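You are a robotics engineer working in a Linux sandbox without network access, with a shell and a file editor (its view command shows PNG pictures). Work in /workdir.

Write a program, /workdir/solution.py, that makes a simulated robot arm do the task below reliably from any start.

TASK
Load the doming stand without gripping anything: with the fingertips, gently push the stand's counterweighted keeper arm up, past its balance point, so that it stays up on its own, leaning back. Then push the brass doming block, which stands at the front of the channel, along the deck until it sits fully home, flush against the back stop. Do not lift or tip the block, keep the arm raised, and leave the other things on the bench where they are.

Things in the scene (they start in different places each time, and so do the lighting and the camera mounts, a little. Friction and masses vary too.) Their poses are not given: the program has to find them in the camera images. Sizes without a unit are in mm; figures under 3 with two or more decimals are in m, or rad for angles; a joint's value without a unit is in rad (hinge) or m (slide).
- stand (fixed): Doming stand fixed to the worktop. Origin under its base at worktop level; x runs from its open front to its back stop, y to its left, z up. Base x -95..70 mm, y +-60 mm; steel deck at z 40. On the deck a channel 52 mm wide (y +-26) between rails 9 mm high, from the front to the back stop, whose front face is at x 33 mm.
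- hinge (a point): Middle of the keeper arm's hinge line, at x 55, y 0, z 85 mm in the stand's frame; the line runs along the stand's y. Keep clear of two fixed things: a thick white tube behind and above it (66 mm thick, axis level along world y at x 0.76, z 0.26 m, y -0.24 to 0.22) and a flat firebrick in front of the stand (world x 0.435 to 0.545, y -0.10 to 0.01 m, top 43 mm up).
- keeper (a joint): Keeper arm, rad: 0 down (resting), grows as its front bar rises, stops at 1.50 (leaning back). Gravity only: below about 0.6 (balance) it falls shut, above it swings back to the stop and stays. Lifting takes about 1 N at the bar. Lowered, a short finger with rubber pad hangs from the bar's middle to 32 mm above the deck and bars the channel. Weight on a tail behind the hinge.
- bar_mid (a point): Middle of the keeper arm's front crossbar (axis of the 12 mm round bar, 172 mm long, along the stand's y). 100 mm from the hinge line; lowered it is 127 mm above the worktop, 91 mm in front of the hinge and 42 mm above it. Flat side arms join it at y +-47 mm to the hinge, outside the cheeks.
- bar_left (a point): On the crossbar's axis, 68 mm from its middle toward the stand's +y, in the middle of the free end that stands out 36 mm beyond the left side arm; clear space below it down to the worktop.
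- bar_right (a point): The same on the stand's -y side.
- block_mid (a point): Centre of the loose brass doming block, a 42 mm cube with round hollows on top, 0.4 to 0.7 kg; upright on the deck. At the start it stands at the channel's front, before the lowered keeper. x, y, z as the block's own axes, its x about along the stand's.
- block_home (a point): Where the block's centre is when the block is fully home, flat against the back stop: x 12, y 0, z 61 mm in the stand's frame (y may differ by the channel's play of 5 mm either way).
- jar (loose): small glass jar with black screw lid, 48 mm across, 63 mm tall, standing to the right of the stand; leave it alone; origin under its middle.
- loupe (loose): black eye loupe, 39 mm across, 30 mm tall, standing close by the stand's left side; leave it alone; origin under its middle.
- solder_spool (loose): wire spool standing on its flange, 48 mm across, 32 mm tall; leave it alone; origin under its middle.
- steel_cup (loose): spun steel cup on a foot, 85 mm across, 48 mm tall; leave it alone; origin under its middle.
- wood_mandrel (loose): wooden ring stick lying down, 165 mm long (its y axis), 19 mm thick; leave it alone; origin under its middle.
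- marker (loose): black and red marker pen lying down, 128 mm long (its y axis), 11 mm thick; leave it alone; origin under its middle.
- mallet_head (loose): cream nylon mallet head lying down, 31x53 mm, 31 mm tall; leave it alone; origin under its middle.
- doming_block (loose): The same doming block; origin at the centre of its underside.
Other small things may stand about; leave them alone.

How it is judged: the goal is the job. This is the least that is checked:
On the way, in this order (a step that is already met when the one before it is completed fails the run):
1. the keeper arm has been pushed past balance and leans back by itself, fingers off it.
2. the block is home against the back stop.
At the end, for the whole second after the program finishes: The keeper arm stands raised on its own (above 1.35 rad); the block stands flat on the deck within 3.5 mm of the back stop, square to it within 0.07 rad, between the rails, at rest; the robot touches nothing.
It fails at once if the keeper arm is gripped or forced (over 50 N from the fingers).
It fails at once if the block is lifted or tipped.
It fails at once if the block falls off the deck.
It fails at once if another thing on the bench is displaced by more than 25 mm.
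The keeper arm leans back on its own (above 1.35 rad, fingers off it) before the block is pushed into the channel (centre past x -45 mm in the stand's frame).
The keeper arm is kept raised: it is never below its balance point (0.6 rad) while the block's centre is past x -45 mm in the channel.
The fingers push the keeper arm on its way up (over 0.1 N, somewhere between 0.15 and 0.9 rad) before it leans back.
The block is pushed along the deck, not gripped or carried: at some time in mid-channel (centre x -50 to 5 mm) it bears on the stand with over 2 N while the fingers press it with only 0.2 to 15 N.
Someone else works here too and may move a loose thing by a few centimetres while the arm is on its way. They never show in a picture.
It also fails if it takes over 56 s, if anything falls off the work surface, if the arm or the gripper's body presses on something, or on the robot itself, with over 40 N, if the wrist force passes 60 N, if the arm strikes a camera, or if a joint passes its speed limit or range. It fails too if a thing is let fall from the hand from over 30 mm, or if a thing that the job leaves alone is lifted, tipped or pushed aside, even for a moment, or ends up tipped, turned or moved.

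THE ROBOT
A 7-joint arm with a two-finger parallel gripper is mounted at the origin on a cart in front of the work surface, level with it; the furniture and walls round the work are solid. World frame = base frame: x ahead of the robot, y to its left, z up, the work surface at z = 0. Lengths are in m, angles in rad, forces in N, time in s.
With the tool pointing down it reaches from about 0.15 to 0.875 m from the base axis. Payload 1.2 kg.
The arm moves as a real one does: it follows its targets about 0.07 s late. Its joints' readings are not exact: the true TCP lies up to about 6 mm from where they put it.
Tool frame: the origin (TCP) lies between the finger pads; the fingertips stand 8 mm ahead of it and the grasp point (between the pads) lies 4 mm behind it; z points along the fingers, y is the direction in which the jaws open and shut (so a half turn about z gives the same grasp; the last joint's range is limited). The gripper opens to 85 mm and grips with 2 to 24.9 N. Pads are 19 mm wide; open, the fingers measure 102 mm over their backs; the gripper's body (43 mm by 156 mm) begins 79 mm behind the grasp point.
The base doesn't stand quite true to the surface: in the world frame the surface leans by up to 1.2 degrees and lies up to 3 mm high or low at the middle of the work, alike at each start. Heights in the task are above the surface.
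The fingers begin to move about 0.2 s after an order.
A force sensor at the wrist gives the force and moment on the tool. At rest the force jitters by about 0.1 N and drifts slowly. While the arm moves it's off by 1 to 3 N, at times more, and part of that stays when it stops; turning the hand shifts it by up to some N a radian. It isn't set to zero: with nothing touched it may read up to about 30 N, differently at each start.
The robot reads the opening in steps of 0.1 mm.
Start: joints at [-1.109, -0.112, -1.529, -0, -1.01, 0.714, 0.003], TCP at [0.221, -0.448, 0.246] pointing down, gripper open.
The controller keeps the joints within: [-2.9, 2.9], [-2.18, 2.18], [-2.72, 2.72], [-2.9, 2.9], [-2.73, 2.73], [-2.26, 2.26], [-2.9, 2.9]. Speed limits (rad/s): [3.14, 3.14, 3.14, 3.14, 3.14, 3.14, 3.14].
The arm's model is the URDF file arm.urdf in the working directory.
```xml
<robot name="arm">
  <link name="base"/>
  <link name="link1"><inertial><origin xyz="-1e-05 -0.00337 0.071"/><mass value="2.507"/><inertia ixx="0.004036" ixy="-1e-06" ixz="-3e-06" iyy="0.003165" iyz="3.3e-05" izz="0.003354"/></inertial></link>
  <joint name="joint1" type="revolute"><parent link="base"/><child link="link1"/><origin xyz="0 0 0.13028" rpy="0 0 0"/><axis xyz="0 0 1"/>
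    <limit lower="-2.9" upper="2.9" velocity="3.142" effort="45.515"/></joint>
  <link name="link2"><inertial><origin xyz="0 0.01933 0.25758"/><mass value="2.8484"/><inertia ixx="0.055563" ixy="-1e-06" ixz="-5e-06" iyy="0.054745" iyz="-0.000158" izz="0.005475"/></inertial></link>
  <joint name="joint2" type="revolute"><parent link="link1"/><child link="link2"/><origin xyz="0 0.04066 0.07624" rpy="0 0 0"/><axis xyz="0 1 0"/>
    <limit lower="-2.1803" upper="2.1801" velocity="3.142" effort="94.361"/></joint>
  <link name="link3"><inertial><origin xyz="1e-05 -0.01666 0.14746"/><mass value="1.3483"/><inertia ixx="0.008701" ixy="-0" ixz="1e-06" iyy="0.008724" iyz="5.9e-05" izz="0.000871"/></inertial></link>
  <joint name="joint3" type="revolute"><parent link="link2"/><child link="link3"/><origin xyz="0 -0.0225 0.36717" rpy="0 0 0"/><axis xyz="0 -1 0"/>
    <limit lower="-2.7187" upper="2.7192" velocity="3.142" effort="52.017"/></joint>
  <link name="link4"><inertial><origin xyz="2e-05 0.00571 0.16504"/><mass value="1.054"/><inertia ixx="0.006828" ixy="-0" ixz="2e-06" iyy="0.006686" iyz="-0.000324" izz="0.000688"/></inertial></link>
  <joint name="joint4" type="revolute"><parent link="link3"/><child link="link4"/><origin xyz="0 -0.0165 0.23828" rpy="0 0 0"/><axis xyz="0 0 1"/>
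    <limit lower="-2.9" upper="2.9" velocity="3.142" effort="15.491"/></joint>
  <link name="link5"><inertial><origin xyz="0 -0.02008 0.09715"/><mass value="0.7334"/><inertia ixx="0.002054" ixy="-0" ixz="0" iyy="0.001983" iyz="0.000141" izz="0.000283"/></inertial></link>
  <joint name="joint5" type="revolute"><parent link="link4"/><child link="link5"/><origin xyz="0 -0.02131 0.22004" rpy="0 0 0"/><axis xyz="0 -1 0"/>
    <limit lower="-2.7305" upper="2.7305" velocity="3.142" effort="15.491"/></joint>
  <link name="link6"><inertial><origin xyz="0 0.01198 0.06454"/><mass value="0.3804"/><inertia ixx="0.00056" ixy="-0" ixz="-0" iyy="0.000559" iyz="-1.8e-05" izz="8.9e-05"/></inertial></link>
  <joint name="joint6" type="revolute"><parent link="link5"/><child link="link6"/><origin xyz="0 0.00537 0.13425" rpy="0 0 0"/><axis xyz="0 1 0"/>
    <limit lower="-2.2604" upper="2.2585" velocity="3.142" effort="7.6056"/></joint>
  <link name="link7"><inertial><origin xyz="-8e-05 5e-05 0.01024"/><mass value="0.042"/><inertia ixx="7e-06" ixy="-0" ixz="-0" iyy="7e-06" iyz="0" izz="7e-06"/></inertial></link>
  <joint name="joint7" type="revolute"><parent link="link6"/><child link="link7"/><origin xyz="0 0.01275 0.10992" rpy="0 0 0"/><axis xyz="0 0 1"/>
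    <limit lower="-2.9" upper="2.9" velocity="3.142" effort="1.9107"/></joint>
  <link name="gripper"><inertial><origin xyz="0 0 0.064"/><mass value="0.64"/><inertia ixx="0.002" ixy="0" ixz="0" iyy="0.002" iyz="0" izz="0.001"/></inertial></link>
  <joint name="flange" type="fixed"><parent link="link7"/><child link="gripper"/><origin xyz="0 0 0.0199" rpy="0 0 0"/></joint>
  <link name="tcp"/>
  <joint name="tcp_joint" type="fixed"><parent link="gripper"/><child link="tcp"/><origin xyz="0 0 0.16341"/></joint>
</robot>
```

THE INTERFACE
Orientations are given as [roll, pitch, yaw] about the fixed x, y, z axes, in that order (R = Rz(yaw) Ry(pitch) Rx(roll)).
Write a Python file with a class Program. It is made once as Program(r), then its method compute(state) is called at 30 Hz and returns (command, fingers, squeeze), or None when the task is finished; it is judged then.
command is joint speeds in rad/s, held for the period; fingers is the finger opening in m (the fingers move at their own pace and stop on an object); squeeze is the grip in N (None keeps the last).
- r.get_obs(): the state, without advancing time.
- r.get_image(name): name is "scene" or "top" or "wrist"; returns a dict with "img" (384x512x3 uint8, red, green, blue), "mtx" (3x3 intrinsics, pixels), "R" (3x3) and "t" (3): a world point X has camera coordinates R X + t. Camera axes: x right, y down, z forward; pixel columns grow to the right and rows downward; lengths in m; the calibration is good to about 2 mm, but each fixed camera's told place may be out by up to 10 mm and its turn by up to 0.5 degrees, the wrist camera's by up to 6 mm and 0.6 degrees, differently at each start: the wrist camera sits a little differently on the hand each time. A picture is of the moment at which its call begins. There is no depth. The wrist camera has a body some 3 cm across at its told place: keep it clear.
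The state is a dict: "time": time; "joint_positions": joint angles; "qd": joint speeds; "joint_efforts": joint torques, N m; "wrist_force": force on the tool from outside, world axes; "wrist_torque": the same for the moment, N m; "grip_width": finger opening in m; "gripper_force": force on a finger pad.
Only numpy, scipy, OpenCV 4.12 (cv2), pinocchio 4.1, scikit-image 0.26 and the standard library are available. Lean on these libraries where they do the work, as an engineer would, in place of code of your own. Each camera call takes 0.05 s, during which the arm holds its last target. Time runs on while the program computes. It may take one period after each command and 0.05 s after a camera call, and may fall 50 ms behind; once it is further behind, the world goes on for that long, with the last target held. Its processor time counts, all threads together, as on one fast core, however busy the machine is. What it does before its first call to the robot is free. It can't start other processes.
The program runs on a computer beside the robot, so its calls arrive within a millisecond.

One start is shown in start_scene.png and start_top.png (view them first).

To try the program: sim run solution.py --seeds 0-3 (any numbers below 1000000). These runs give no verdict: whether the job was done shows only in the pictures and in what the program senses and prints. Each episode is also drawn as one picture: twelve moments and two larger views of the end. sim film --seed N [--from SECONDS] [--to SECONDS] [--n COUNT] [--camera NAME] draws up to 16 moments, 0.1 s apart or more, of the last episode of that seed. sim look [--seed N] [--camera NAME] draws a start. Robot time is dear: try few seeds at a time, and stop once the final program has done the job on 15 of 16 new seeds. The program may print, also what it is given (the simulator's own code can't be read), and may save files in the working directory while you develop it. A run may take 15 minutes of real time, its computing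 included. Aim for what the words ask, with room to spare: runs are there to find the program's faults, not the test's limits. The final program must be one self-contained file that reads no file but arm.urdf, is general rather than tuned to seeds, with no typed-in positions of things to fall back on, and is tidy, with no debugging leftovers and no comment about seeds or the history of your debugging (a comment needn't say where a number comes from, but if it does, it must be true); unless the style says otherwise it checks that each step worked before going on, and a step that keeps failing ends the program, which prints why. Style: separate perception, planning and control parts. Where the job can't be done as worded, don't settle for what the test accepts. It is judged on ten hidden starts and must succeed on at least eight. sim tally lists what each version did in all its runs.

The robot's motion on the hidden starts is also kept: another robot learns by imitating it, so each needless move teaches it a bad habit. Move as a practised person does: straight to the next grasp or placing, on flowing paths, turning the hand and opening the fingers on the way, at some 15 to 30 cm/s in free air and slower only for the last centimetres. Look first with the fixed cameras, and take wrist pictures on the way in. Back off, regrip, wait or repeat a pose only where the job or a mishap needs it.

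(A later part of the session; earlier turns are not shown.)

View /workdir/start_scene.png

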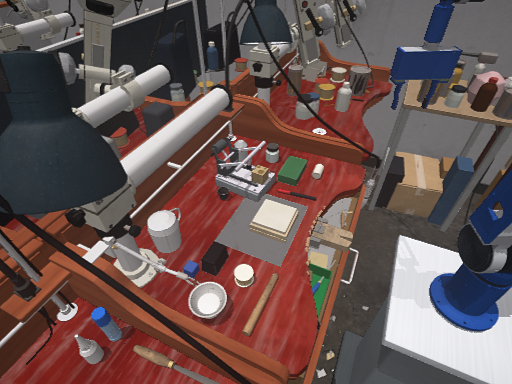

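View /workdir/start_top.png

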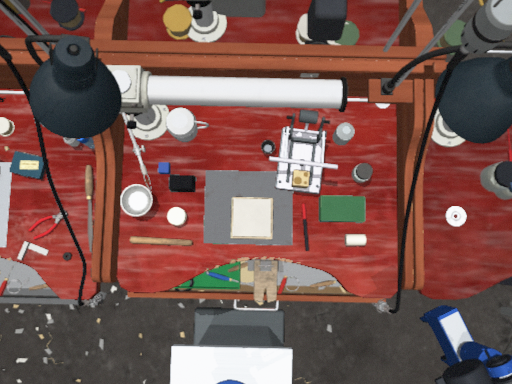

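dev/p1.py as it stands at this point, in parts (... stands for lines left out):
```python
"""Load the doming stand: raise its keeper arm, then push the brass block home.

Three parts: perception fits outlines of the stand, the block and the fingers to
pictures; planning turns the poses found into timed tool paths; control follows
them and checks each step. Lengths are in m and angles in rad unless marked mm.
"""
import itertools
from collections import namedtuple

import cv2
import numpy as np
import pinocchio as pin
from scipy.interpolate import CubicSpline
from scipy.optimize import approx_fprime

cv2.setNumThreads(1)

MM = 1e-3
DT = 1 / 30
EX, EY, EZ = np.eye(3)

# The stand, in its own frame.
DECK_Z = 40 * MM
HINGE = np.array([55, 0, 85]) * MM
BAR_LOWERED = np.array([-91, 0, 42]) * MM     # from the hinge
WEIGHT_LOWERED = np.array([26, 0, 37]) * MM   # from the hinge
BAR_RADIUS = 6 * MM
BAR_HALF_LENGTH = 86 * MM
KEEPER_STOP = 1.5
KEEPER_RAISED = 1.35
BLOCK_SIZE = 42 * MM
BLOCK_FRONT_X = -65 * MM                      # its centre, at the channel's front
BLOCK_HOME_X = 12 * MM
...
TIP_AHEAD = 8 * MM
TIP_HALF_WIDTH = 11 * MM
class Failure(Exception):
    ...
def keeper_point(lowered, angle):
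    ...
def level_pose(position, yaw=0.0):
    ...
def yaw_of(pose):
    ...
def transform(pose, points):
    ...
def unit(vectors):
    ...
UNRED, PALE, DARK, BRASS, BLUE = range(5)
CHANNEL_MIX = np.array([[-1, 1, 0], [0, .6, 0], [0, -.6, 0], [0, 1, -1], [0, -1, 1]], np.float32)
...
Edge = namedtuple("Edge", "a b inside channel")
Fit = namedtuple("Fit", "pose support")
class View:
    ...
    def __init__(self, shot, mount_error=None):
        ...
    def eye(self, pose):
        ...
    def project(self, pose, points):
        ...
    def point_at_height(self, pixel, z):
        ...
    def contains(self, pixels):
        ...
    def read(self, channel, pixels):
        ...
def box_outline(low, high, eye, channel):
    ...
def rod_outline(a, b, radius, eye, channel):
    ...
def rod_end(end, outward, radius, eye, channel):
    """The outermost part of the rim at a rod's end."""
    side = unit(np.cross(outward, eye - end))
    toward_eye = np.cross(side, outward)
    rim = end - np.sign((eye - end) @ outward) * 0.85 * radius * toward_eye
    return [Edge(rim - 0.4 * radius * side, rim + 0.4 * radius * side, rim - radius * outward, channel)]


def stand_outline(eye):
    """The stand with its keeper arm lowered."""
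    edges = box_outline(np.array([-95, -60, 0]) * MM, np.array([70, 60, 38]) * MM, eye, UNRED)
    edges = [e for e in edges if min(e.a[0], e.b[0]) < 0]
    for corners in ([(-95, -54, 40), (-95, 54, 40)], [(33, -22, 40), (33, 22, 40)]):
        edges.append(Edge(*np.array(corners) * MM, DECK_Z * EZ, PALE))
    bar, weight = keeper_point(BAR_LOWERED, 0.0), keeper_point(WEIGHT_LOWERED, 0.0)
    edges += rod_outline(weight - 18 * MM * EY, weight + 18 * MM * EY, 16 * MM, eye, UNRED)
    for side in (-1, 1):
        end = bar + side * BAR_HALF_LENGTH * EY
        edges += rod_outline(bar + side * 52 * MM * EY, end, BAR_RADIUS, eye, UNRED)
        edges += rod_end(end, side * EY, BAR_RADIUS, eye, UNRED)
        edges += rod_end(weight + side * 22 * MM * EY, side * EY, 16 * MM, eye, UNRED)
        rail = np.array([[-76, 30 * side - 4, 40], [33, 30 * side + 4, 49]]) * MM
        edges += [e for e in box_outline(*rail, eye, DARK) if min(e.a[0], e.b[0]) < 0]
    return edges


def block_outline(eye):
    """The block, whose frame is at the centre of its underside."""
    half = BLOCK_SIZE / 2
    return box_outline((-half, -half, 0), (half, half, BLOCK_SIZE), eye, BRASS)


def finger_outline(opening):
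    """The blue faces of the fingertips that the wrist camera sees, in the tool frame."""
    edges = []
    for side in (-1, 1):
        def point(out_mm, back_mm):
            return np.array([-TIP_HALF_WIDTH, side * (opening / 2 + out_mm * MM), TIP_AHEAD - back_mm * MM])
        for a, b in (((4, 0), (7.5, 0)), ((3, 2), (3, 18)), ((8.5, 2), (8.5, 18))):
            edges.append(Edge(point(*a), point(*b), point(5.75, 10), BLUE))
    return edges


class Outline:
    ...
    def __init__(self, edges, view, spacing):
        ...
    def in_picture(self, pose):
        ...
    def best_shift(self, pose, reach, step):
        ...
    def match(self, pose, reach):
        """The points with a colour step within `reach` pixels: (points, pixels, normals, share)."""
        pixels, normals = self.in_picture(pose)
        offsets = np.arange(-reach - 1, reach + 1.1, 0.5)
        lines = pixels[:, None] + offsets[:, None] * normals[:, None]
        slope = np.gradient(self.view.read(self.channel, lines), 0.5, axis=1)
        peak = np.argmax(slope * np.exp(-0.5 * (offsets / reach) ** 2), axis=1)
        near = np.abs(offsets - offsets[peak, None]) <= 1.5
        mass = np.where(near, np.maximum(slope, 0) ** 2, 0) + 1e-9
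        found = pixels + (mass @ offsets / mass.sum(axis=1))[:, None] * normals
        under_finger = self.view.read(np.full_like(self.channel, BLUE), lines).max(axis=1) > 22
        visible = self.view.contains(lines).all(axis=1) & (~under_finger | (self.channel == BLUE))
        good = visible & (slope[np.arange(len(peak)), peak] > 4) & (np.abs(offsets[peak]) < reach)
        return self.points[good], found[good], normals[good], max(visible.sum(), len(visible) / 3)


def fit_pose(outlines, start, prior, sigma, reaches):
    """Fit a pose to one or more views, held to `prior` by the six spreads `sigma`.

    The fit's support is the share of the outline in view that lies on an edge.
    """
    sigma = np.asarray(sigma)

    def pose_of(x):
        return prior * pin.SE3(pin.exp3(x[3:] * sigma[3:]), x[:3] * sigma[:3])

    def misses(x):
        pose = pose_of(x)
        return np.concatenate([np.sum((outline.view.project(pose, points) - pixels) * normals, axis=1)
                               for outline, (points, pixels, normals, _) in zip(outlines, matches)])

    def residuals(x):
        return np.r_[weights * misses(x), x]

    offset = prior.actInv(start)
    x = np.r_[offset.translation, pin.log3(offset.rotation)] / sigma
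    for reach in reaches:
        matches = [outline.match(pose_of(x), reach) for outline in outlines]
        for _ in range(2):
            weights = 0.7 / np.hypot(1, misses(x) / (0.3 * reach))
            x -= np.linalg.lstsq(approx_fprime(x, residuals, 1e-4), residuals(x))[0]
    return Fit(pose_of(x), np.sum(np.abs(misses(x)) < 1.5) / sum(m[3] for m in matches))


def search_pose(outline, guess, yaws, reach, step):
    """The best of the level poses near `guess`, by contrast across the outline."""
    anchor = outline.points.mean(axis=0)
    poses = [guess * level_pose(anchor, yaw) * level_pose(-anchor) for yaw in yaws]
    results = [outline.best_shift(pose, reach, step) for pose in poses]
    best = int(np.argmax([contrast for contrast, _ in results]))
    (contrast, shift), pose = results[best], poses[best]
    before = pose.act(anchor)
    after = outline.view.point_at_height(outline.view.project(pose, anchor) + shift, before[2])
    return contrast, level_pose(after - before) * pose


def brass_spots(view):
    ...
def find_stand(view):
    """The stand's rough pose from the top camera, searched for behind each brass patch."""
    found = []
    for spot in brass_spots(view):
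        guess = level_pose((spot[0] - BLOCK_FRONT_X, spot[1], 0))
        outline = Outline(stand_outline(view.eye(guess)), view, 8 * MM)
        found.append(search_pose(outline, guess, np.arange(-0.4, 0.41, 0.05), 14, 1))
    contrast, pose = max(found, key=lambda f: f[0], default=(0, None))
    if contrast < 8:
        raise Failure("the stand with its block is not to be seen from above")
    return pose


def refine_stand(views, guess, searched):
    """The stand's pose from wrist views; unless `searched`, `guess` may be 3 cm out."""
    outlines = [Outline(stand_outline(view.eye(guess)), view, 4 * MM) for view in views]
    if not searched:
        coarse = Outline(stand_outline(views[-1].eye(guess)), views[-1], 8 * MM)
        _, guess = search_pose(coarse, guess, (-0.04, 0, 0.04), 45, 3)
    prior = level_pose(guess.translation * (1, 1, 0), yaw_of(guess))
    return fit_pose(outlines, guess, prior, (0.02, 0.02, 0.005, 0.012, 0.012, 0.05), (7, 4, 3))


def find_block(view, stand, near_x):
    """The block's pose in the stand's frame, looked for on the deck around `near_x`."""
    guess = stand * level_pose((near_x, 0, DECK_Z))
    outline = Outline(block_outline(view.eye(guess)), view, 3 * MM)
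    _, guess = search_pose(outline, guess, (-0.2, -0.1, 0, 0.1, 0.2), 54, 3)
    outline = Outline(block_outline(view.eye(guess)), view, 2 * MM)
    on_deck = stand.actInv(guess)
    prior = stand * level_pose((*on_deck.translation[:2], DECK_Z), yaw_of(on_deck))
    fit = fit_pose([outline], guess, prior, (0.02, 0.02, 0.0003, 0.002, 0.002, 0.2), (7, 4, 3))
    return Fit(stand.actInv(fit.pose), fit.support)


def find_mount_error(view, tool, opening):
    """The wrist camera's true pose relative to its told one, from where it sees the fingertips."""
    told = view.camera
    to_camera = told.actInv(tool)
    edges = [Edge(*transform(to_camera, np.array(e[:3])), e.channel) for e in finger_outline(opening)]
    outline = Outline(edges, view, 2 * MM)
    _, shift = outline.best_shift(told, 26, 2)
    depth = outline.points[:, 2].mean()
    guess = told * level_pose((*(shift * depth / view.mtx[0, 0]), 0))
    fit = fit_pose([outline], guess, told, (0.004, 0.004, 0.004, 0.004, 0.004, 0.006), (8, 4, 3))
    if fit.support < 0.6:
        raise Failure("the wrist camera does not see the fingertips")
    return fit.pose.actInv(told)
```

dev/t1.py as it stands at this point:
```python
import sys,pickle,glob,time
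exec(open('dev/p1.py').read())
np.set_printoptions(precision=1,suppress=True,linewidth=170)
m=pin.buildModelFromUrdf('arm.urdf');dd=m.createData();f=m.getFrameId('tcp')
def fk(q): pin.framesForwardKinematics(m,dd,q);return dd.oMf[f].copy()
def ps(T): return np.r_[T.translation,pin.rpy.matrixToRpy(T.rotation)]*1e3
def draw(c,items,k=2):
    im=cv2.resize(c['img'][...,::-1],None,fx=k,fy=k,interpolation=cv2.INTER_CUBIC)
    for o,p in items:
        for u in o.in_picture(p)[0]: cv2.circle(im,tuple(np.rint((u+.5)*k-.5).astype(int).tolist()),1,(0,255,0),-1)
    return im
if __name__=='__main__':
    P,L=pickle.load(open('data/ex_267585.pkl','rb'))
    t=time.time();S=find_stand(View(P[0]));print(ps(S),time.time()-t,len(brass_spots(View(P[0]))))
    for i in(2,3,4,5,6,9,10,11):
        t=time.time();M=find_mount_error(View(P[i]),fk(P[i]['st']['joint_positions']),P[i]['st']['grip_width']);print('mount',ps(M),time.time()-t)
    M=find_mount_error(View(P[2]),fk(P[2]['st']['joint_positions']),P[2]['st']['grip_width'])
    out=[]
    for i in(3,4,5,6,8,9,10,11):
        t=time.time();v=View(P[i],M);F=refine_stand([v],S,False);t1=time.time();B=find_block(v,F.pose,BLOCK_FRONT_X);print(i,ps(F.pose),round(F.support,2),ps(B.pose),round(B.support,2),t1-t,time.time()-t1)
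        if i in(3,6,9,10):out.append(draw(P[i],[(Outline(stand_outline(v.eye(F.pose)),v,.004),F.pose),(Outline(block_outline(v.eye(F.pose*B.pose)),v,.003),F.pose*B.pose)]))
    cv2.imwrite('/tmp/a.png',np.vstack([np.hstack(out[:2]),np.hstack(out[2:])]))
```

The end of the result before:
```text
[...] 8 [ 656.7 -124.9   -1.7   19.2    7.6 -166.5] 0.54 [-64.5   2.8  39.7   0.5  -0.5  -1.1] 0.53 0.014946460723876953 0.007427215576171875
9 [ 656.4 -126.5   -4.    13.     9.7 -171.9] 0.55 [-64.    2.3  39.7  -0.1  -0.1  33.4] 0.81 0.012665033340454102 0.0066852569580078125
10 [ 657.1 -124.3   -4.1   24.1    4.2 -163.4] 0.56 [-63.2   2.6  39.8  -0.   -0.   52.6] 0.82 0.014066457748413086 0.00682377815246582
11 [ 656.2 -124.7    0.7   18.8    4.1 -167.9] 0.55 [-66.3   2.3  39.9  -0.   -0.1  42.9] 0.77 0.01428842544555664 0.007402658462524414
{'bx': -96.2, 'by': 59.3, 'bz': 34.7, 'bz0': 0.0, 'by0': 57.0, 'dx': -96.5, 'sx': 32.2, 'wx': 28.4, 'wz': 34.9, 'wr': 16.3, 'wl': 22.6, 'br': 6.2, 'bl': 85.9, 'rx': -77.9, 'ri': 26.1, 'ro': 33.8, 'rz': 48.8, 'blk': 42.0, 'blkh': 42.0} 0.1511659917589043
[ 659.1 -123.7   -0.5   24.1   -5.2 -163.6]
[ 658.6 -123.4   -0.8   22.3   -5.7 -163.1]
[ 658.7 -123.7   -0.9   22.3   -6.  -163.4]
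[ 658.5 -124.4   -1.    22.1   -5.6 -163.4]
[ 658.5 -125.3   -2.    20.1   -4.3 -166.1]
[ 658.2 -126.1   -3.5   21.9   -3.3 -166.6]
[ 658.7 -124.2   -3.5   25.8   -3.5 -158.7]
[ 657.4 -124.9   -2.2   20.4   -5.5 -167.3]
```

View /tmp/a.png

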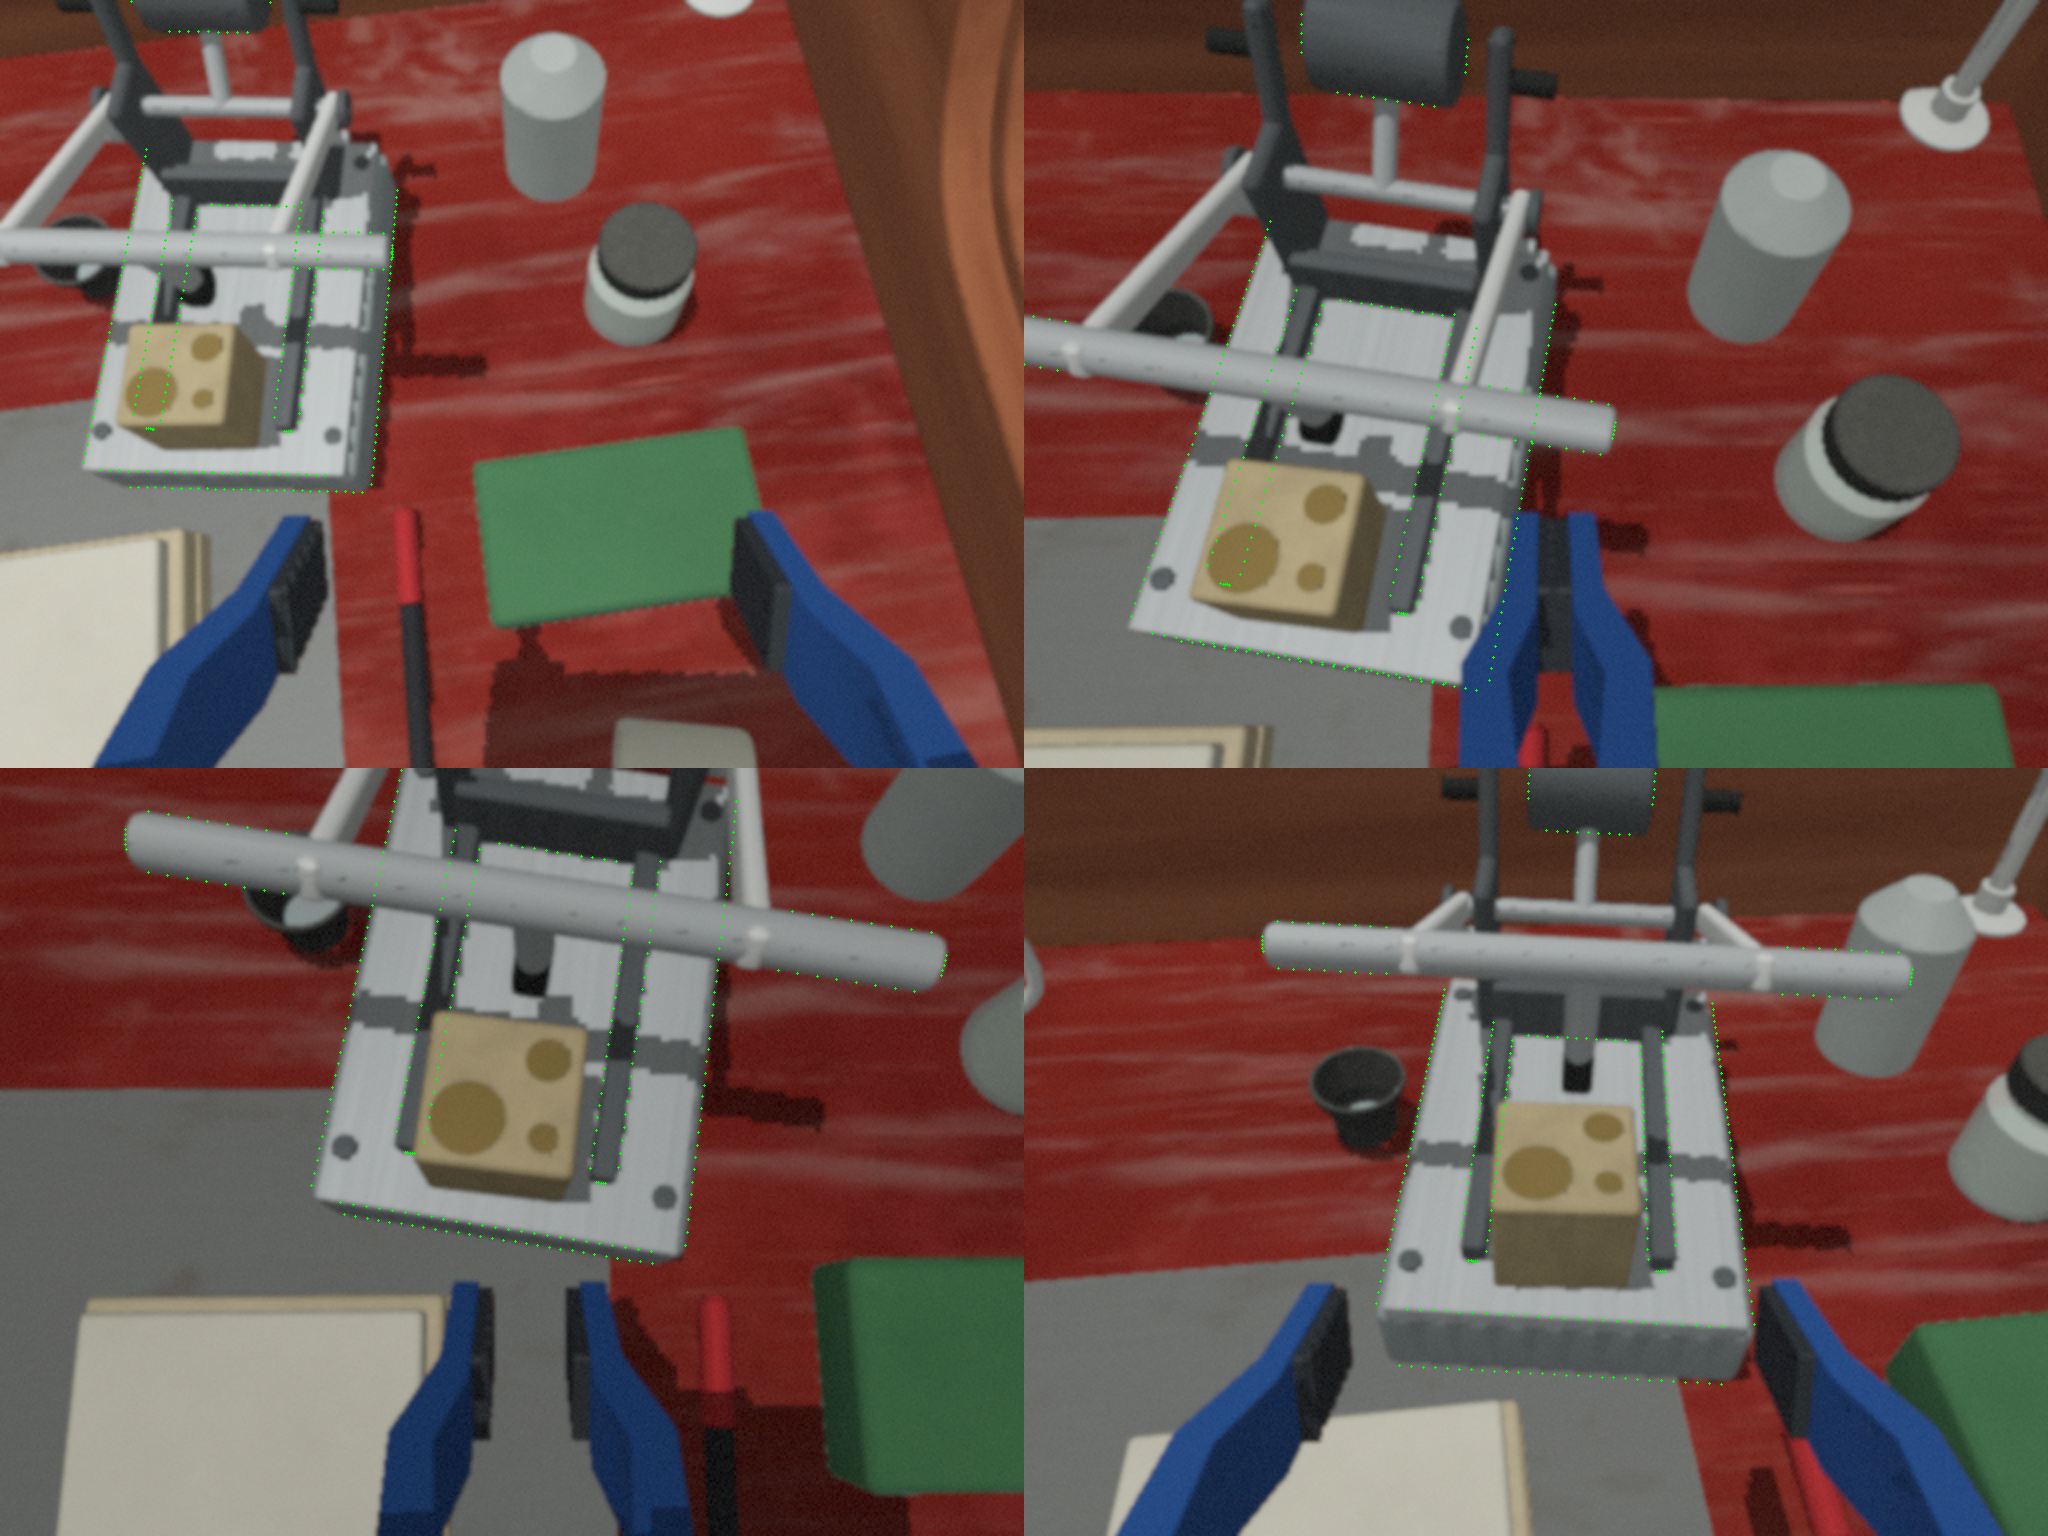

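```bash
cd /workdir; python3 - <<'E'
s=open('dev/p1.py').read()
a=s.index('def stand_outline');b=s.index('def finger_outline')
s=s[:a]+'''def stand_outline(eye, keeper_down):
    """The base, deck and rails, and the keeper arm's bar and weight if it is down."""
    edges = box_outline(np.array([-95, -59.5, 0]) * MM, np.array([70, 59.5, 35]) * MM, eye, UNRED)
    for side in (-1, 1):
        edges += box_outline(*np.array([[-77, 30 * side - 4, 40], [33, 30 * side + 4, 49]]) * MM, eye, DARK)
    edges = [e for e in edges if e.a[0] < 0 and e.a[2] == e.b[2]]
    for ends in ([(-95, -52, 40), (-95, 52, 40)], [(33, -22, 40), (33, 22, 40)]):
        edges.append(Edge(*np.array(ends) * MM, DECK_Z * EZ, PALE))
    if keeper_down:
        bar, weight = keeper_point(BAR_LOWERED, 0.0), keeper_point(WEIGHT_LOWERED, 0.0)
        edges += rod_outline(weight - 18 * MM * EY, weight + 18 * MM * EY, 16 * MM, eye, UNRED)
        for out in (-EY, EY):
            end = bar + BAR_HALF_LENGTH * out
            edges += rod_outline(bar + 52 * MM * out, end, BAR_RADIUS, eye, UNRED)
            edges += rod_end(end, out, BAR_RADIUS, eye, UNRED)
            edges += rod_end(weight + 22.5 * MM * out, out, 16 * MM, eye, UNRED)
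    return edges


def block_outline(eye):
    """The block, less its chamfers; its frame is at the centre of its underside."""
    half = BLOCK_SIZE / 2 - 0.6 * MM
    return box_outline((-half, -half, 0.6 * MM), (half, half, BLOCK_SIZE - 0.6 * MM), eye, BRASS)


'''+s[b:]
s=s.replace('np.array([26, 0, 37])','np.array([29, 0, 35])').replace('import CubicSpline','import CubicHermiteSpline').replace('import namedtuple','import deque, namedtuple')
s=s.replace('stand_outline(view.eye(guess)), view, 8','stand_outline(view.eye(guess), True), view, 8')
a=s.index('def refine_stand');b=s.index('def find_block')
s=s[:a]+'''def search_stand(view, guess, reach, step):
    """The stand's rough pose as this view has it, within `reach` pixels of `guess`."""
    outline = Outline(stand_outline(view.eye(guess), True), view, 8 * MM)
    return search_pose(outline, guess, (-0.05, 0, 0.05), reach, step)[1]


def fit_stand(view, guess):
    """The pose of the stand with its keeper down; `guess` is right to a few millimetres."""
    outline = Outline(stand_outline(view.eye(guess), True), view, 4 * MM)
    prior = level_pose(guess.translation * (1, 1, 0), yaw_of(guess))
    return fit_pose(outline, guess, prior, (0.02, 0.02, 0.006, 0.02, 0.02, 0.05), (8, 5, 3))


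def track_stand(view, known):
    """A small correction to the stand's known pose, from its fixed parts alone."""
    outline = Outline(stand_outline(view.eye(known), False), view, 4 * MM)
    return fit_pose(outline, known, known, (0.002, 0.002, 0.001, 0.002, 0.002, 0.004), (6, 4, 3))


def keeper_angle(view, stand):
    """The angle at which the bar shows best as a pale line, or None if it shows nowhere."""
    angles = np.linspace(0, KEEPER_STOP + 0.1, 33)
    along = np.linspace(-BAR_HALF_LENGTH, BAR_HALF_LENGTH, 40)[:, None] * EY
    bars = np.array([keeper_point(BAR_LOWERED, angle) + along for angle in angles])
    aside = 2 * BAR_RADIUS * unit(np.cross(EY, view.eye(stand) - bars))
    pale = np.full(len(angles), PALE)
    middle, above, below = (view.read(pale, view.project(stand, bars + k * aside)) for k in (0, 1, -1))
    ridge = np.clip(middle - np.maximum(above, below), 0, 40).mean(axis=1)
    return angles[ridge.argmax()] if ridge.max() > 12 else None


'''+s[b:]
a=s.index('def fit_pose');b=s.index('def search_pose')
s=s[:a]+'''def fit_pose(outline, start, prior, sigma, reaches):
    """Fit a pose to the picture's edges, held to `prior` by the six spreads `sigma`.

    The fit's support is the share of the outline in view that lies on an edge.
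    """
    sigma = np.asarray(sigma)

    def pose_of(x):
        return prior * pin.SE3(pin.exp3(x[3:] * sigma[3:]), x[:3] * sigma[:3])

    def misses(x):
        return np.sum((outline.view.project(pose_of(x), points) - pixels) * normals, axis=1)

    def residuals(x):
        return np.r_[weights * misses(x), x]

    offset = prior.actInv(start)
    x = np.r_[offset.translation, pin.log3(offset.rotation)] / sigma
    for reach in reaches:
        points, pixels, normals, in_view = outline.match(pose_of(x), reach)
        for _ in range(3):
            weights = 0.7 / np.hypot(1, misses(x) / (0.25 * reach))
            x -= np.linalg.lstsq(approx_fprime(x, residuals, 1e-4), residuals(x), rcond=None)[0]
    return Fit(pose_of(x), np.sum(np.abs(misses(x)) < 1.5) / in_view)


'''+s[b:]
s=s.replace('fit_pose([outline]','fit_pose(outline').replace('"""The points with a colour step within `reach` pixels: (points, pixels, normals, share)."""','''"""The points that have a colour step within `reach` pixels, those steps' pixels
        and normals, and the number of points in view."""''')
s+='''# -------------------------------------------------------------------- planning

# A hand pose is (x, y, z, yaw, tilt, roll): tilt leans the fingers forward from
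# straight down. Angles are scaled by TURN_LENGTH so that all six are lengths.
TURN_LENGTH = 0.1
FINGERS_DOWN = pin.exp3(np.pi * EY)

LIFT_TILT = 0.7
LIFT_Y = -70 * MM          # on the bar's free right end
LIFT_ANGLE = 0.92          # well past the balance point
PUSH_TILT = 0.5
PUSH_HEIGHT = 18 * MM      # above the deck: below the block's middle and the stop's top
PUSH_OPENING = 12 * MM     # two fingertips side by side keep the block square
PUSH_OVERRUN = 10 * MM     # the push is stopped by force before this
FREE_SPEED = 0.28
ACCELERATION = 0.7

# `heading` is the direction of travel at the waypoint, or None to round the corner.
Waypoint = namedtuple("Waypoint", "pose speed heading")


def hand_pose(tool):
    roll, pitch, yaw = pin.rpy.matrixToRpy(tool.rotation @ FINGERS_DOWN.T)
    return np.r_[tool.translation, np.array([yaw, -pitch, roll]) * TURN_LENGTH]


def tool_frame(pose):
    yaw, tilt, roll = pose[3:] / TURN_LENGTH
    return pin.SE3(pin.rpy.rpyToMatrix(roll, -tilt, yaw) @ FINGERS_DOWN, pose[:3])


def waypoint(stand, point, tilt, speed, heading=None):
    """A waypoint given in the stand's frame, the hand facing along the channel."""
    pose = np.r_[stand.act(np.asarray(point)), np.array([yaw_of(stand), tilt, 0]) * TURN_LENGTH]
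    if heading is not None:
        heading = np.r_[stand.rotation @ unit(np.asarray(heading, float)), 0, 0, 0]
    return Waypoint(pose, speed, heading)


def finger_axes(tilt):
    """Along the fingers, and out of their upper side, in the stand's frame."""
    return np.array([np.sin(tilt), 0, -np.cos(tilt)]), np.array([np.cos(tilt), 0, np.sin(tilt)])


def lift_route(stand):
    """Past two viewpoints, in under the bar's end, and up along the bar's arc."""
    along, upper = finger_axes(LIFT_TILT)

    def under_bar(angle):
        bar = keeper_point(BAR_LOWERED, angle) + LIFT_Y * EY
        return bar - (BAR_RADIUS + TIP_HALF_WIDTH) * upper + 7 * MM * along

    def on_arc(angle, speed):
        heading = np.cross(EY, keeper_point(BAR_LOWERED, angle) - HINGE)
        return waypoint(stand, under_bar(angle), LIFT_TILT, speed, heading)

    touch = under_bar(0.0)
    return [waypoint(stand, touch + np.array([-115, -25, 45]) * MM, LIFT_TILT - 0.05, 0.2),
            waypoint(stand, touch + np.array([-55, -3, 4]) * MM, LIFT_TILT, 0.13),
            waypoint(stand, touch + np.array([-13, 0, -9]) * MM, LIFT_TILT, 0.06, EX),
            on_arc(0.0, 0.045), on_arc(0.3, 0.09), on_arc(0.6, 0.09), on_arc(LIFT_ANGLE, 0.0)]


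def behind_block(x, y):
    """The TCP's place when the fingertips touch a block centred at x, y."""
    along, upper = finger_axes(PUSH_TILT)
    touch = np.array([x - BLOCK_SIZE / 2, y, DECK_Z + PUSH_HEIGHT])
    return touch - TIP_AHEAD * along - TIP_HALF_WIDTH * upper


def block_viewpoint(stand, block):
    """Above and in front of the block, on the way down to it."""
    point = behind_block(*block.translation[:2]) + np.array([-12, -14, 52]) * MM
    return waypoint(stand, point, PUSH_TILT + 0.03, 0.1, (-0.55, 0.4, -0.75))


def push_route(stand, block):
    """Down behind the block, along the channel, and slowly up to the back stop."""
    x, y = block.translation[:2]
    lead = (4 + 21 * abs(np.sin(yaw_of(block)))) * MM
    slow_from = BLOCK_HOME_X - 3 * MM
    route = [waypoint(stand, behind_block(x - lead - 10 * MM, y) + 14 * MM * EZ, PUSH_TILT, 0.08, -EZ),
             waypoint(stand, behind_block(x - lead, y), PUSH_TILT, 0.03, EX)]
    if x < slow_from - 45 * MM:
        route += [waypoint(stand, behind_block(x + 3 * MM, y), PUSH_TILT, 0.03, EX),
                  waypoint(stand, behind_block(x + 20 * MM, 0.85 * y), PUSH_TILT, 0.06),
                  waypoint(stand, behind_block(slow_from - 15 * MM, 0.5 * y), PUSH_TILT, 0.06)]
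        y *= 0.5
    if x < slow_from:
        route.append(waypoint(stand, behind_block(slow_from, y), PUSH_TILT, 0.015, EX))
    return route + [waypoint(stand, behind_block(BLOCK_HOME_X + PUSH_OVERRUN, y), PUSH_TILT, 0.015, EX)]


def withdrawal_route(stand, pose):
    """Straight back off the block, then up to where the camera sees it."""
    here = stand.actInv(pose[:3])
    return [waypoint(stand, here - 12 * MM * EX, PUSH_TILT, 0.08, -EX),
            waypoint(stand, here + np.array([-50, 0, 35]) * MM, PUSH_TILT, 0.15)]


def plan_path(pose, velocity, route, legs=None):
    """Hand poses, one per period, on a smooth curve through the route that ends at rest.

    The path starts at `velocity`. With `legs` it is cut short, under way, at that waypoint.
    """
    points = np.array([pose] + [w.pose for w in route])
    knots = np.r_[0, np.cumsum(np.linalg.norm(np.diff(points, axis=0), axis=1))]
    headings = unit(np.gradient(points, knots, axis=0))
    for i, w in enumerate(route, 1):
        if w.heading is not None:
            headings[i] = w.heading
    start_speed = np.linalg.norm(velocity)
    if start_speed > 0.02:
        headings[0] = velocity / start_speed
    curve = CubicHermiteSpline(knots, points, headings)

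    u = np.linspace(0, knots[-1], 400)
    steps = np.linalg.norm(np.diff(curve(u), axis=0), axis=1)
    bend = np.linalg.norm(np.gradient(unit(curve(u, 1)), np.r_[0, np.cumsum(steps)], axis=0), axis=1)
    speeds = [w.speed for w in route]
    speed = np.minimum(np.interp(u, knots, [max(start_speed, speeds[0])] + speeds),
                       np.sqrt(ACCELERATION / (bend + 1e-6)))
    if knots[1] > 0.1:
        speed[u < knots[1] - 0.03] = FREE_SPEED
    speed[0], speed[-1] = start_speed, 0.0
    for i, step in enumerate(steps):
        speed[i + 1] = min(speed[i + 1], np.sqrt(speed[i] ** 2 + 2 * ACCELERATION * step))
    for i, step in reversed(list(enumerate(steps))):
        speed[i] = min(speed[i], np.sqrt(speed[i + 1] ** 2 + 2 * ACCELERATION * step))

    times = np.r_[0, np.cumsum(2 * steps / (speed[:-1] + speed[1:]))]
    end = times[-1] if legs is None else np.interp(knots[legs], u, times)
    return curve(np.interp(np.arange(DT, end + DT, DT), times, u))


# --------------------------------------------------------------------- control

ARM_LAG = 0.07
JOINT_GAIN = 2.0           # 1/s, on the joints' steady error
JOINT_SPEED_LIMIT = 2.5
SQUEEZE = 3.0              # N; the fingers only close on each other
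COLLISION_FORCE = 18.0     # N
SEATING_FORCE = 4.0        # N above the sliding friction
JAM_FORCE = 13.0           # N
HOME_TOLERANCE = 2.5 * MM
SQUARE_TOLERANCE = 0.06
MIN_SUPPORT = 0.35
ATTEMPTS = 3


class Arm:
    """Turns hand poses into joint speeds and keeps the recent wrist forces."""

    def __init__(self):
        self.model = pin.buildModelFromUrdf("arm.urdf")
        self.data = self.model.createData()
        self.tcp = self.model.getFrameId("tcp")
        self.forces = deque(maxlen=8)
        self.state = self.target = self.expected = self.pose = None
        self.velocity = np.zeros(6)

    def tool(self, joints):
        pin.framesForwardKinematics(self.model, self.data, np.asarray(joints))
        return self.data.oMf[self.tcp].copy()

    def sense(self, state):
        if self.state is None:
            self.target = np.array(state["joint_positions"])
            self.expected = self.target.copy()
            self.pose = hand_pose(self.tool(self.target))
        else:
            elapsed = state["time"] - self.state["time"]
            self.expected += (self.target - self.expected) * (1 - np.exp(-elapsed / (ARM_LAG + DT / 2)))
        self.state = state
        self.forces.append(state["wrist_force"])

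    def force(self, readings):
        return np.mean(list(self.forces)[-readings:], axis=0)

    def step_to(self, pose):
        """The joint speeds that take the hand's target to `pose` in one period."""
        goal, joints = tool_frame(pose), self.target.copy()
        for _ in range(3):
            jacobian = pin.computeFrameJacobian(self.model, self.data, joints, self.tcp, pin.LOCAL)
            error = pin.log6(self.tool(joints).actInv(goal)).vector
            joints += jacobian.T @ np.linalg.solve(jacobian @ jacobian.T + 1e-4 * np.eye(6), error)
        joints = np.clip(joints, self.model.lowerPositionLimit + 0.05, self.model.upperPositionLimit - 0.05)
        speeds = (joints - self.target) / DT
        speeds /= max(1.0, np.abs(speeds).max() / JOINT_SPEED_LIMIT)
        self.target += speeds * DT
        self.pose, self.velocity = pose, (pose - self.pose) / DT
        return speeds + JOINT_GAIN * (self.expected - self.state["joint_positions"])


class SeatingWatch:
    """Tells from the wrist force when the pushed block has come up against something."""

    def __init__(self, arm, stand):
        self.arm, self.stand = arm, stand
        self.unloaded = arm.force(8)
        self.loads = []

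    def __call__(self):
        load = (self.unloaded - self.arm.force(3)) @ self.stand.rotation[:, 0]
        self.loads.append(load)
        tcp = self.stand.actInv(self.arm.tool(self.arm.state["joint_positions"]).translation)
        near_home = tcp[0] > behind_block(BLOCK_HOME_X - 6 * MM, 0)[0]
        sliding = np.median(self.loads[-45:])
        return load > JAM_FORCE or (near_home and load > sliding + SEATING_FORCE)


class Program:
    def __init__(self, r):
        self.robot = r
        self.arm = Arm()
        self.opening = 0.0
        self.mount_error = None
        self.stand = None            # in the world, as the hand finds it
        self.stand_in_scene = None   # in the world, as the scene camera has it
        self.block = level_pose((BLOCK_FRONT_X, 0, DECK_Z))   # in the stand's frame
        self.steps = self.job()

    def compute(self, state):
        self.arm.sense(state)
        speeds = next(self.steps, None)
        return None if speeds is None else (speeds, self.opening, SQUEEZE)

    def job(self):
        try:
            self.survey()
            yield from self.raise_keeper()
            yield from self.seat_block()
            print("Done: the keeper stands raised and the block is home.")
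        except Failure as reason:
            print(f"Stopped: {reason}.")
            yield from self.hold(0.2)

    def survey(self):
        """Find the stand with the fixed cameras and calibrate the wrist camera."""
        self.stand = find_stand(View(self.robot.get_image("top")))
        self.stand_in_scene = search_stand(View(self.robot.get_image("scene")), self.stand, 14, 1)
        state = self.arm.state
        self.mount_error = find_mount_error(View(self.robot.get_image("wrist")),
                                            self.arm.tool(state["joint_positions"]), state["grip_width"])

    def raise_keeper(self):
        for _ in range(ATTEMPTS):
            self.opening = 0.0
            yield from self.follow(lift_route(self.stand), legs=1)
            yield from self.look("stand", self.sight_stand)
            yield from self.follow(lift_route(self.stand)[1:], legs=1)
            yield from self.look("stand", self.sight_stand)
            yield from self.follow(lift_route(self.stand)[2:])
            self.opening = PUSH_OPENING
            route = [block_viewpoint(self.stand, self.block)] + push_route(self.stand, self.block)
            yield from self.follow(route, legs=1)
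            if (yield from self.keeper_is_raised()):
                return
        raise Failure("the keeper arm does not stay raised")

    def seat_block(self):
        yield from self.look("block", self.sight_block)
        for _ in range(ATTEMPTS):
            route = push_route(self.stand, self.block)
            yield from self.follow(route, legs=2)
            yield from self.follow(route[2:], until=SeatingWatch(self.arm, self.stand))
            yield from self.hold(0.1)
            self.block = level_pose((self.block_reached(), self.block.translation[1], DECK_Z))
            yield from self.follow(withdrawal_route(self.stand, self.arm.pose))
            yield from self.hold(0.1)
            yield from self.look("block", self.sight_block)
            if not (yield from self.keeper_is_raised()):
                raise Failure("the keeper arm is no longer raised")
            gap, turn = BLOCK_HOME_X - self.block.translation[0], yaw_of(self.block)
            print(f"The block is {gap / MM:.1f} mm from the back stop and {turn:.3f} rad off square.")
            if gap < HOME_TOLERANCE and abs(turn) < SQUARE_TOLERANCE:
                return
        raise Failure("the block does not go home")

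    def block_reached(self):
        """How far along the channel the fingertips have brought the block's centre."""
        tcp = self.stand.actInv(self.arm.tool(self.arm.state["joint_positions"]).translation)
        return tcp[0] - behind_block(0, 0)[0]

    def sight_stand(self, view):
        fit = fit_stand(view, search_stand(view, self.stand, 45, 3))
        if fit.support >= MIN_SUPPORT:
            self.stand = fit.pose
        return fit.support

    def sight_block(self, view):
        stand = track_stand(view, self.stand)
        if stand.support >= MIN_SUPPORT:
            self.stand = stand.pose
        fit = find_block(view, self.stand, self.block.translation[0])
        if fit.support >= MIN_SUPPORT:
            self.block = fit.pose
        return fit.support

    def look(self, thing, sight):
        """Take a wrist picture under way; only a poor one stops the hand for another."""
        for _ in range(ATTEMPTS):
            if sight(View(self.robot.get_image("wrist"), self.mount_error)) >= MIN_SUPPORT:
                return
            yield from self.hold(0.3)
        raise Failure(f"the wrist camera does not find the {thing}")

    def keeper_is_raised(self):
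        """Whether the keeper leans back; one that is still swinging is given time."""
        for _ in range(ATTEMPTS):
            angle = keeper_angle(View(self.robot.get_image("scene")), self.stand_in_scene)
            if angle is not None and angle > KEEPER_RAISED:
                return True
            yield from self.hold(0.4)
        if angle is None:
            raise Failure("the scene camera does not find the keeper arm")
        return False

    def follow(self, route, legs=None, until=None):
        unloaded = self.arm.force(8)
        for pose in plan_path(self.arm.pose, self.arm.velocity, route, legs):
            if until is not None and until():
                return
            if np.linalg.norm(self.arm.force(3) - unloaded) > COLLISION_FORCE:
                raise Failure("the hand has run into something")
            yield self.arm.step_to(pose)

    def hold(self, seconds):
        for _ in range(round(seconds / DT)):
            yield self.arm.step_to(self.arm.pose)
'''
open('solution.py','w').write(s)
t=open('dev/t1.py').read().replace('dev/p1.py','solution.py').replace('F=refine_stand([v],S,False)','F=fit_stand(v,search_stand(v,S,45,3))').replace('eye(F.pose))','eye(F.pose),True)')
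t+='''    print(ps(search_stand(View(P[1]),S,14,1)),keeper_angle(View(P[1]),search_stand(View(P[1]),S,14,1)))
'''
open('dev/t1.py','w').write(t)
E
python3 dev/t1.py
cat > dev/t3.py <<'E'
__name__='x';exec(open('dev/t1.py').read())
np.set_printoptions(precision=2)
im=np.full((900,1500,3),255,'u1')
for S,col in((level_pose((.66,-.16,0),.2),(255,0,0)),(level_pose((.66,0.02,0),-.2),(0,0,255)),(level_pose((.66,-.16,0),-.2),(0,150,0)),(level_pose((.66,.02,0),.2),(0,0,0))):
    A=Arm();A.sense(dict(joint_positions=np.array([-1.109,-0.112,-1.529,0,-1.01,0.714,0.003]),time=0,wrist_force=np.zeros(3)))
    B=level_pose((-.065,.003,.04),.04);log=[];vs=[]
    def fo(route,legs=None):
        for p in plan_path(A.pose,A.velocity,route,legs):
            A.expected=A.state['joint_positions'];vs.append(A.step_to(p));log.append(S.actInv(A.tool(A.target).translation))
        print(len(log)/30,A.target,np.abs(vs).max(0))
    fo(lift_route(S),1);fo(lift_route(S)[1:],1);fo(lift_route(S)[2:]);fo([block_viewpoint(S,B)]+push_route(S,B),1);fo(push_route(S,B),2);fo(push_route(S,B)[2:]);fo(withdrawal_route(S,A.pose))
    L=np.array(log)*1e3;sp=np.linalg.norm(np.diff(L,axis=0),axis=1)*30
    for p in L:
        cv2.circle(im,(int(900+p[0]*3),int(800-p[2]*3)),2,col,-1);cv2.circle(im,(int(1300+p[0]),int(100-p[1])),1,col,-1)
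    for i,v in enumerate(sp):cv2.circle(im,(i*3,int(890-v*.8)),2,col,-1)
cv2.rectangle(im,(900-86*3,800-82*3),(900-44*3,800-120),(0,200,200));cv2.circle(im,(900-108,800-381),18,0)
cv2.imwrite('/tmp/b.png',im)
E
python3 dev/t3.py
```

View /tmp/b.png

```text
[ 661.9 -132.1    0.     0.     0.  -150. ] 0.08735156059265137 5
mount [-1.9 -4.5 -2.6  0.6  0.2  6.9] 0.009954452514648438
mount [-1.8 -4.3 -2.3  0.6  0.1  7.7] 0.008931636810302734
mount [-1.9 -4.2 -2.8  0.4  0.2  6.8] 0.009105205535888672
mount [-1.9 -4.2 -2.7  0.5 -0.   5.1] 0.00917506217956543
mount [-2.1 -4.3 -3.9  0.5 -0.3  0.3] 0.008893728256225586
mount [-2.1 -4.6 -3.7  0.6 -0.1  0.5] 0.009378433227539062
mount [-1.8 -4.2 -2.5  0.6  0.2  7.5] 0.010025262832641602
mount [-1.9 -4.5 -2.2  0.7  0.2  5.3] 0.009644031524658203
3 [ 658.7 -123.1   -1.3   27.2  -16.3 -167.8] 0.59 [-64.1   3.1  39.9   0.1   0.1  29.6] 1.0 0.017714262008666992 0.008256196975708008
4 [ 657.  -123.3   -0.3   21.     3.  -162.3] 0.66 [-64.9   2.7  39.9   0.3  -0.1  23.8] 0.91 0.017503023147583008 0.007662057876586914
5 [ 657.  -123.7   -0.3   20.7    3.3 -162.6] 0.65 [-64.8   2.7  39.8   0.3  -0.3  29. ] 0.95 0.013257741928100586 0.007928609848022461
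6 [ 657.  -124.4   -0.9   18.9    3.5 -161.9] 0.62 [-64.9   2.9  39.8   0.3  -0.   27.6] 1.0 0.013232231140136719 0.008082151412963867
8 [ 656.8 -125.2   -1.6   16.5    5.7 -165.7] 0.66 [-64.9   2.7  39.8   0.4  -0.2  33.4] 0.97 0.014642953872680664 0.00697636604309082
9 [ 656.6 -125.8   -4.    21.     9.4 -166.7] 0.7 [-64.9   2.4  39.9  -0.   -0.3  33.3] 0.97 0.01190042495727539 0.00727391242980957
10 [ 657.4 -123.9   -3.7   28.     2.1 -158.5] 0.78 [-65.2   2.6  40.   -0.2  -0.2  47.5] 1.0 0.014365196228027344 0.007359743118286133
11 [ 656.1 -124.7   -2.3   20.     5.1 -167.3] 0.59 [-65.5   2.4  40.   -0.    0.2  42.8] 1.0 0.014779329299926758 0.007215976715087891
[ 651.1 -131.6    0.     0.     0.  -150. ] 0.0
1.6666666666666667 [-0.85 -0.15 -1.92  0.63 -0.8   0.31 -1.27] [0.38 0.38 0.47 0.72 0.18 0.47 1.27]
2.1333333333333333 [-0.75 -0.07 -1.95  0.7  -0.72  0.22 -1.28] [0.38 0.38 0.47 0.72 0.18 0.47 1.27]
6.0 [-0.55  0.09 -1.68  0.59 -0.66  0.25 -1.01] [0.38 0.38 0.47 0.72 0.18 0.47 1.27]
7.066666666666666 [-0.58 -0.16 -1.95  0.44 -0.78  0.22 -0.96] [0.38 0.47 0.47 0.72 0.26 0.47 1.27]
7.9 [-0.53 -0.1  -1.99  0.42 -0.74  0.17 -0.93] [0.38 0.47 0.47 0.72 0.26 0.47 1.27]
10.533333333333333 [-0.41  0.09 -1.81  0.37 -0.66  0.19 -0.8 ] [0.38 0.47 0.47 0.72 0.26 0.47 1.27]
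11.333333333333334 [-0.47 -0.05 -1.87  0.38 -0.73  0.22 -0.83] [0.38 0.47 0.47 0.72 0.26 0.47 1.27]
2.1333333333333333 [ 0.04 -0.7  -2.27 -0.18 -0.84  0.1   0.3 ] [0.84 0.67 0.62 0.25 0.46 0.39 0.37]
2.6 [ 0.08 -0.49 -2.26 -0.28 -0.68  0.02  0.44] [0.84 0.67 0.62 0.26 0.46 0.39 0.37]
6.5 [ 0.   -0.17 -1.93 -0.2  -0.59  0.11  0.31] [0.84 0.67 0.62 0.26 0.46 0.39 0.37]
7.566666666666666 [ 0.21 -0.35 -2.11 -0.26 -0.73  0.18  0.52] [0.84 0.67 0.62 0.26 0.46 0.39 0.37]
8.4 [ 0.22 -0.24 -2.12 -0.27 -0.67  0.15  0.57] [0.84 0.67 0.62 0.26 0.46 0.39 0.37]
11.033333333333333 [ 0.14 -0.   -1.91 -0.23 -0.59  0.18  0.46] [0.84 0.67 0.62 0.26 0.46 0.39 0.37]
11.833333333333334 [ 0.18 -0.17 -1.99 -0.23 -0.67  0.2   0.49] [0.84 0.67 0.62 0.26 0.46 0.39 0.37]
1.6333333333333333 [-0.62 -0.51 -2.17  0.32 -0.8   0.1  -0.54] [0.47 0.6  0.63 0.41 0.33 0.51 0.56]
2.1 [-0.51 -0.35 -2.16  0.32 -0.68  0.   -0.49] [0.47 0.6  0.63 0.41 0.33 0.51 0.56]
6.0 [-0.41 -0.06 -1.82  0.21 -0.6   0.1  -0.33] [0.47 0.6  0.63 0.41 0.33 0.51 0.56]
7.066666666666666 [-0.3  -0.31 -2.06  0.06 -0.75  0.11 -0.13] [0.47 0.6  0.63 0.41 0.33 0.51 0.56]
7.9 [-0.26 -0.21 -2.08  0.04 -0.7   0.07 -0.08] [0.47 0.6  0.63 0.41 0.33 0.51 0.56]
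10.533333333333333 [-0.25  0.04 -1.86  0.03 -0.62  0.13 -0.07] [0.47 0.6  0.63 0.41 0.33 0.51 0.56]
11.333333333333334 [-0.25 -0.13 -1.95  0.04 -0.69  0.14 -0.07] [0.47 0.6  0.63 0.41 0.33 0.51 0.56]
2.033333333333333 [-0.5  -0.46 -2.14  0.48 -0.82  0.17 -0.87] [0.46 0.55 0.54 0.45 0.3  0.4  0.68]
2.5 [-0.38 -0.33 -2.15  0.53 -0.71  0.06 -0.85] [0.46 0.55 0.54 0.45 0.3  0.4  0.68]
6.4 [-0.21 -0.06 -1.82  0.38 -0.64  0.12 -0.61] [0.46 0.55 0.54 0.45 0.3  0.4  0.68]
7.466666666666667 [-0.15 -0.33 -2.08  0.22 -0.79  0.11 -0.45] [0.46 0.55 0.54 0.45 0.33 0.4  0.68]
8.3 [-0.1  -0.24 -2.1   0.2  -0.74  0.07 -0.4 ] [0.46 0.55 0.54 0.45 0.33 0.4  0.68]
10.933333333333334 [-0.04 -0.   -1.89  0.17 -0.65  0.11 -0.33] [0.46 0.55 0.54 0.45 0.33 0.4  0.68]
11.733333333333333 [-0.07 -0.17 -1.97  0.17 -0.73  0.13 -0.35] [0.46 0.55 0.54 0.45 0.33 0.4  0.68]
```

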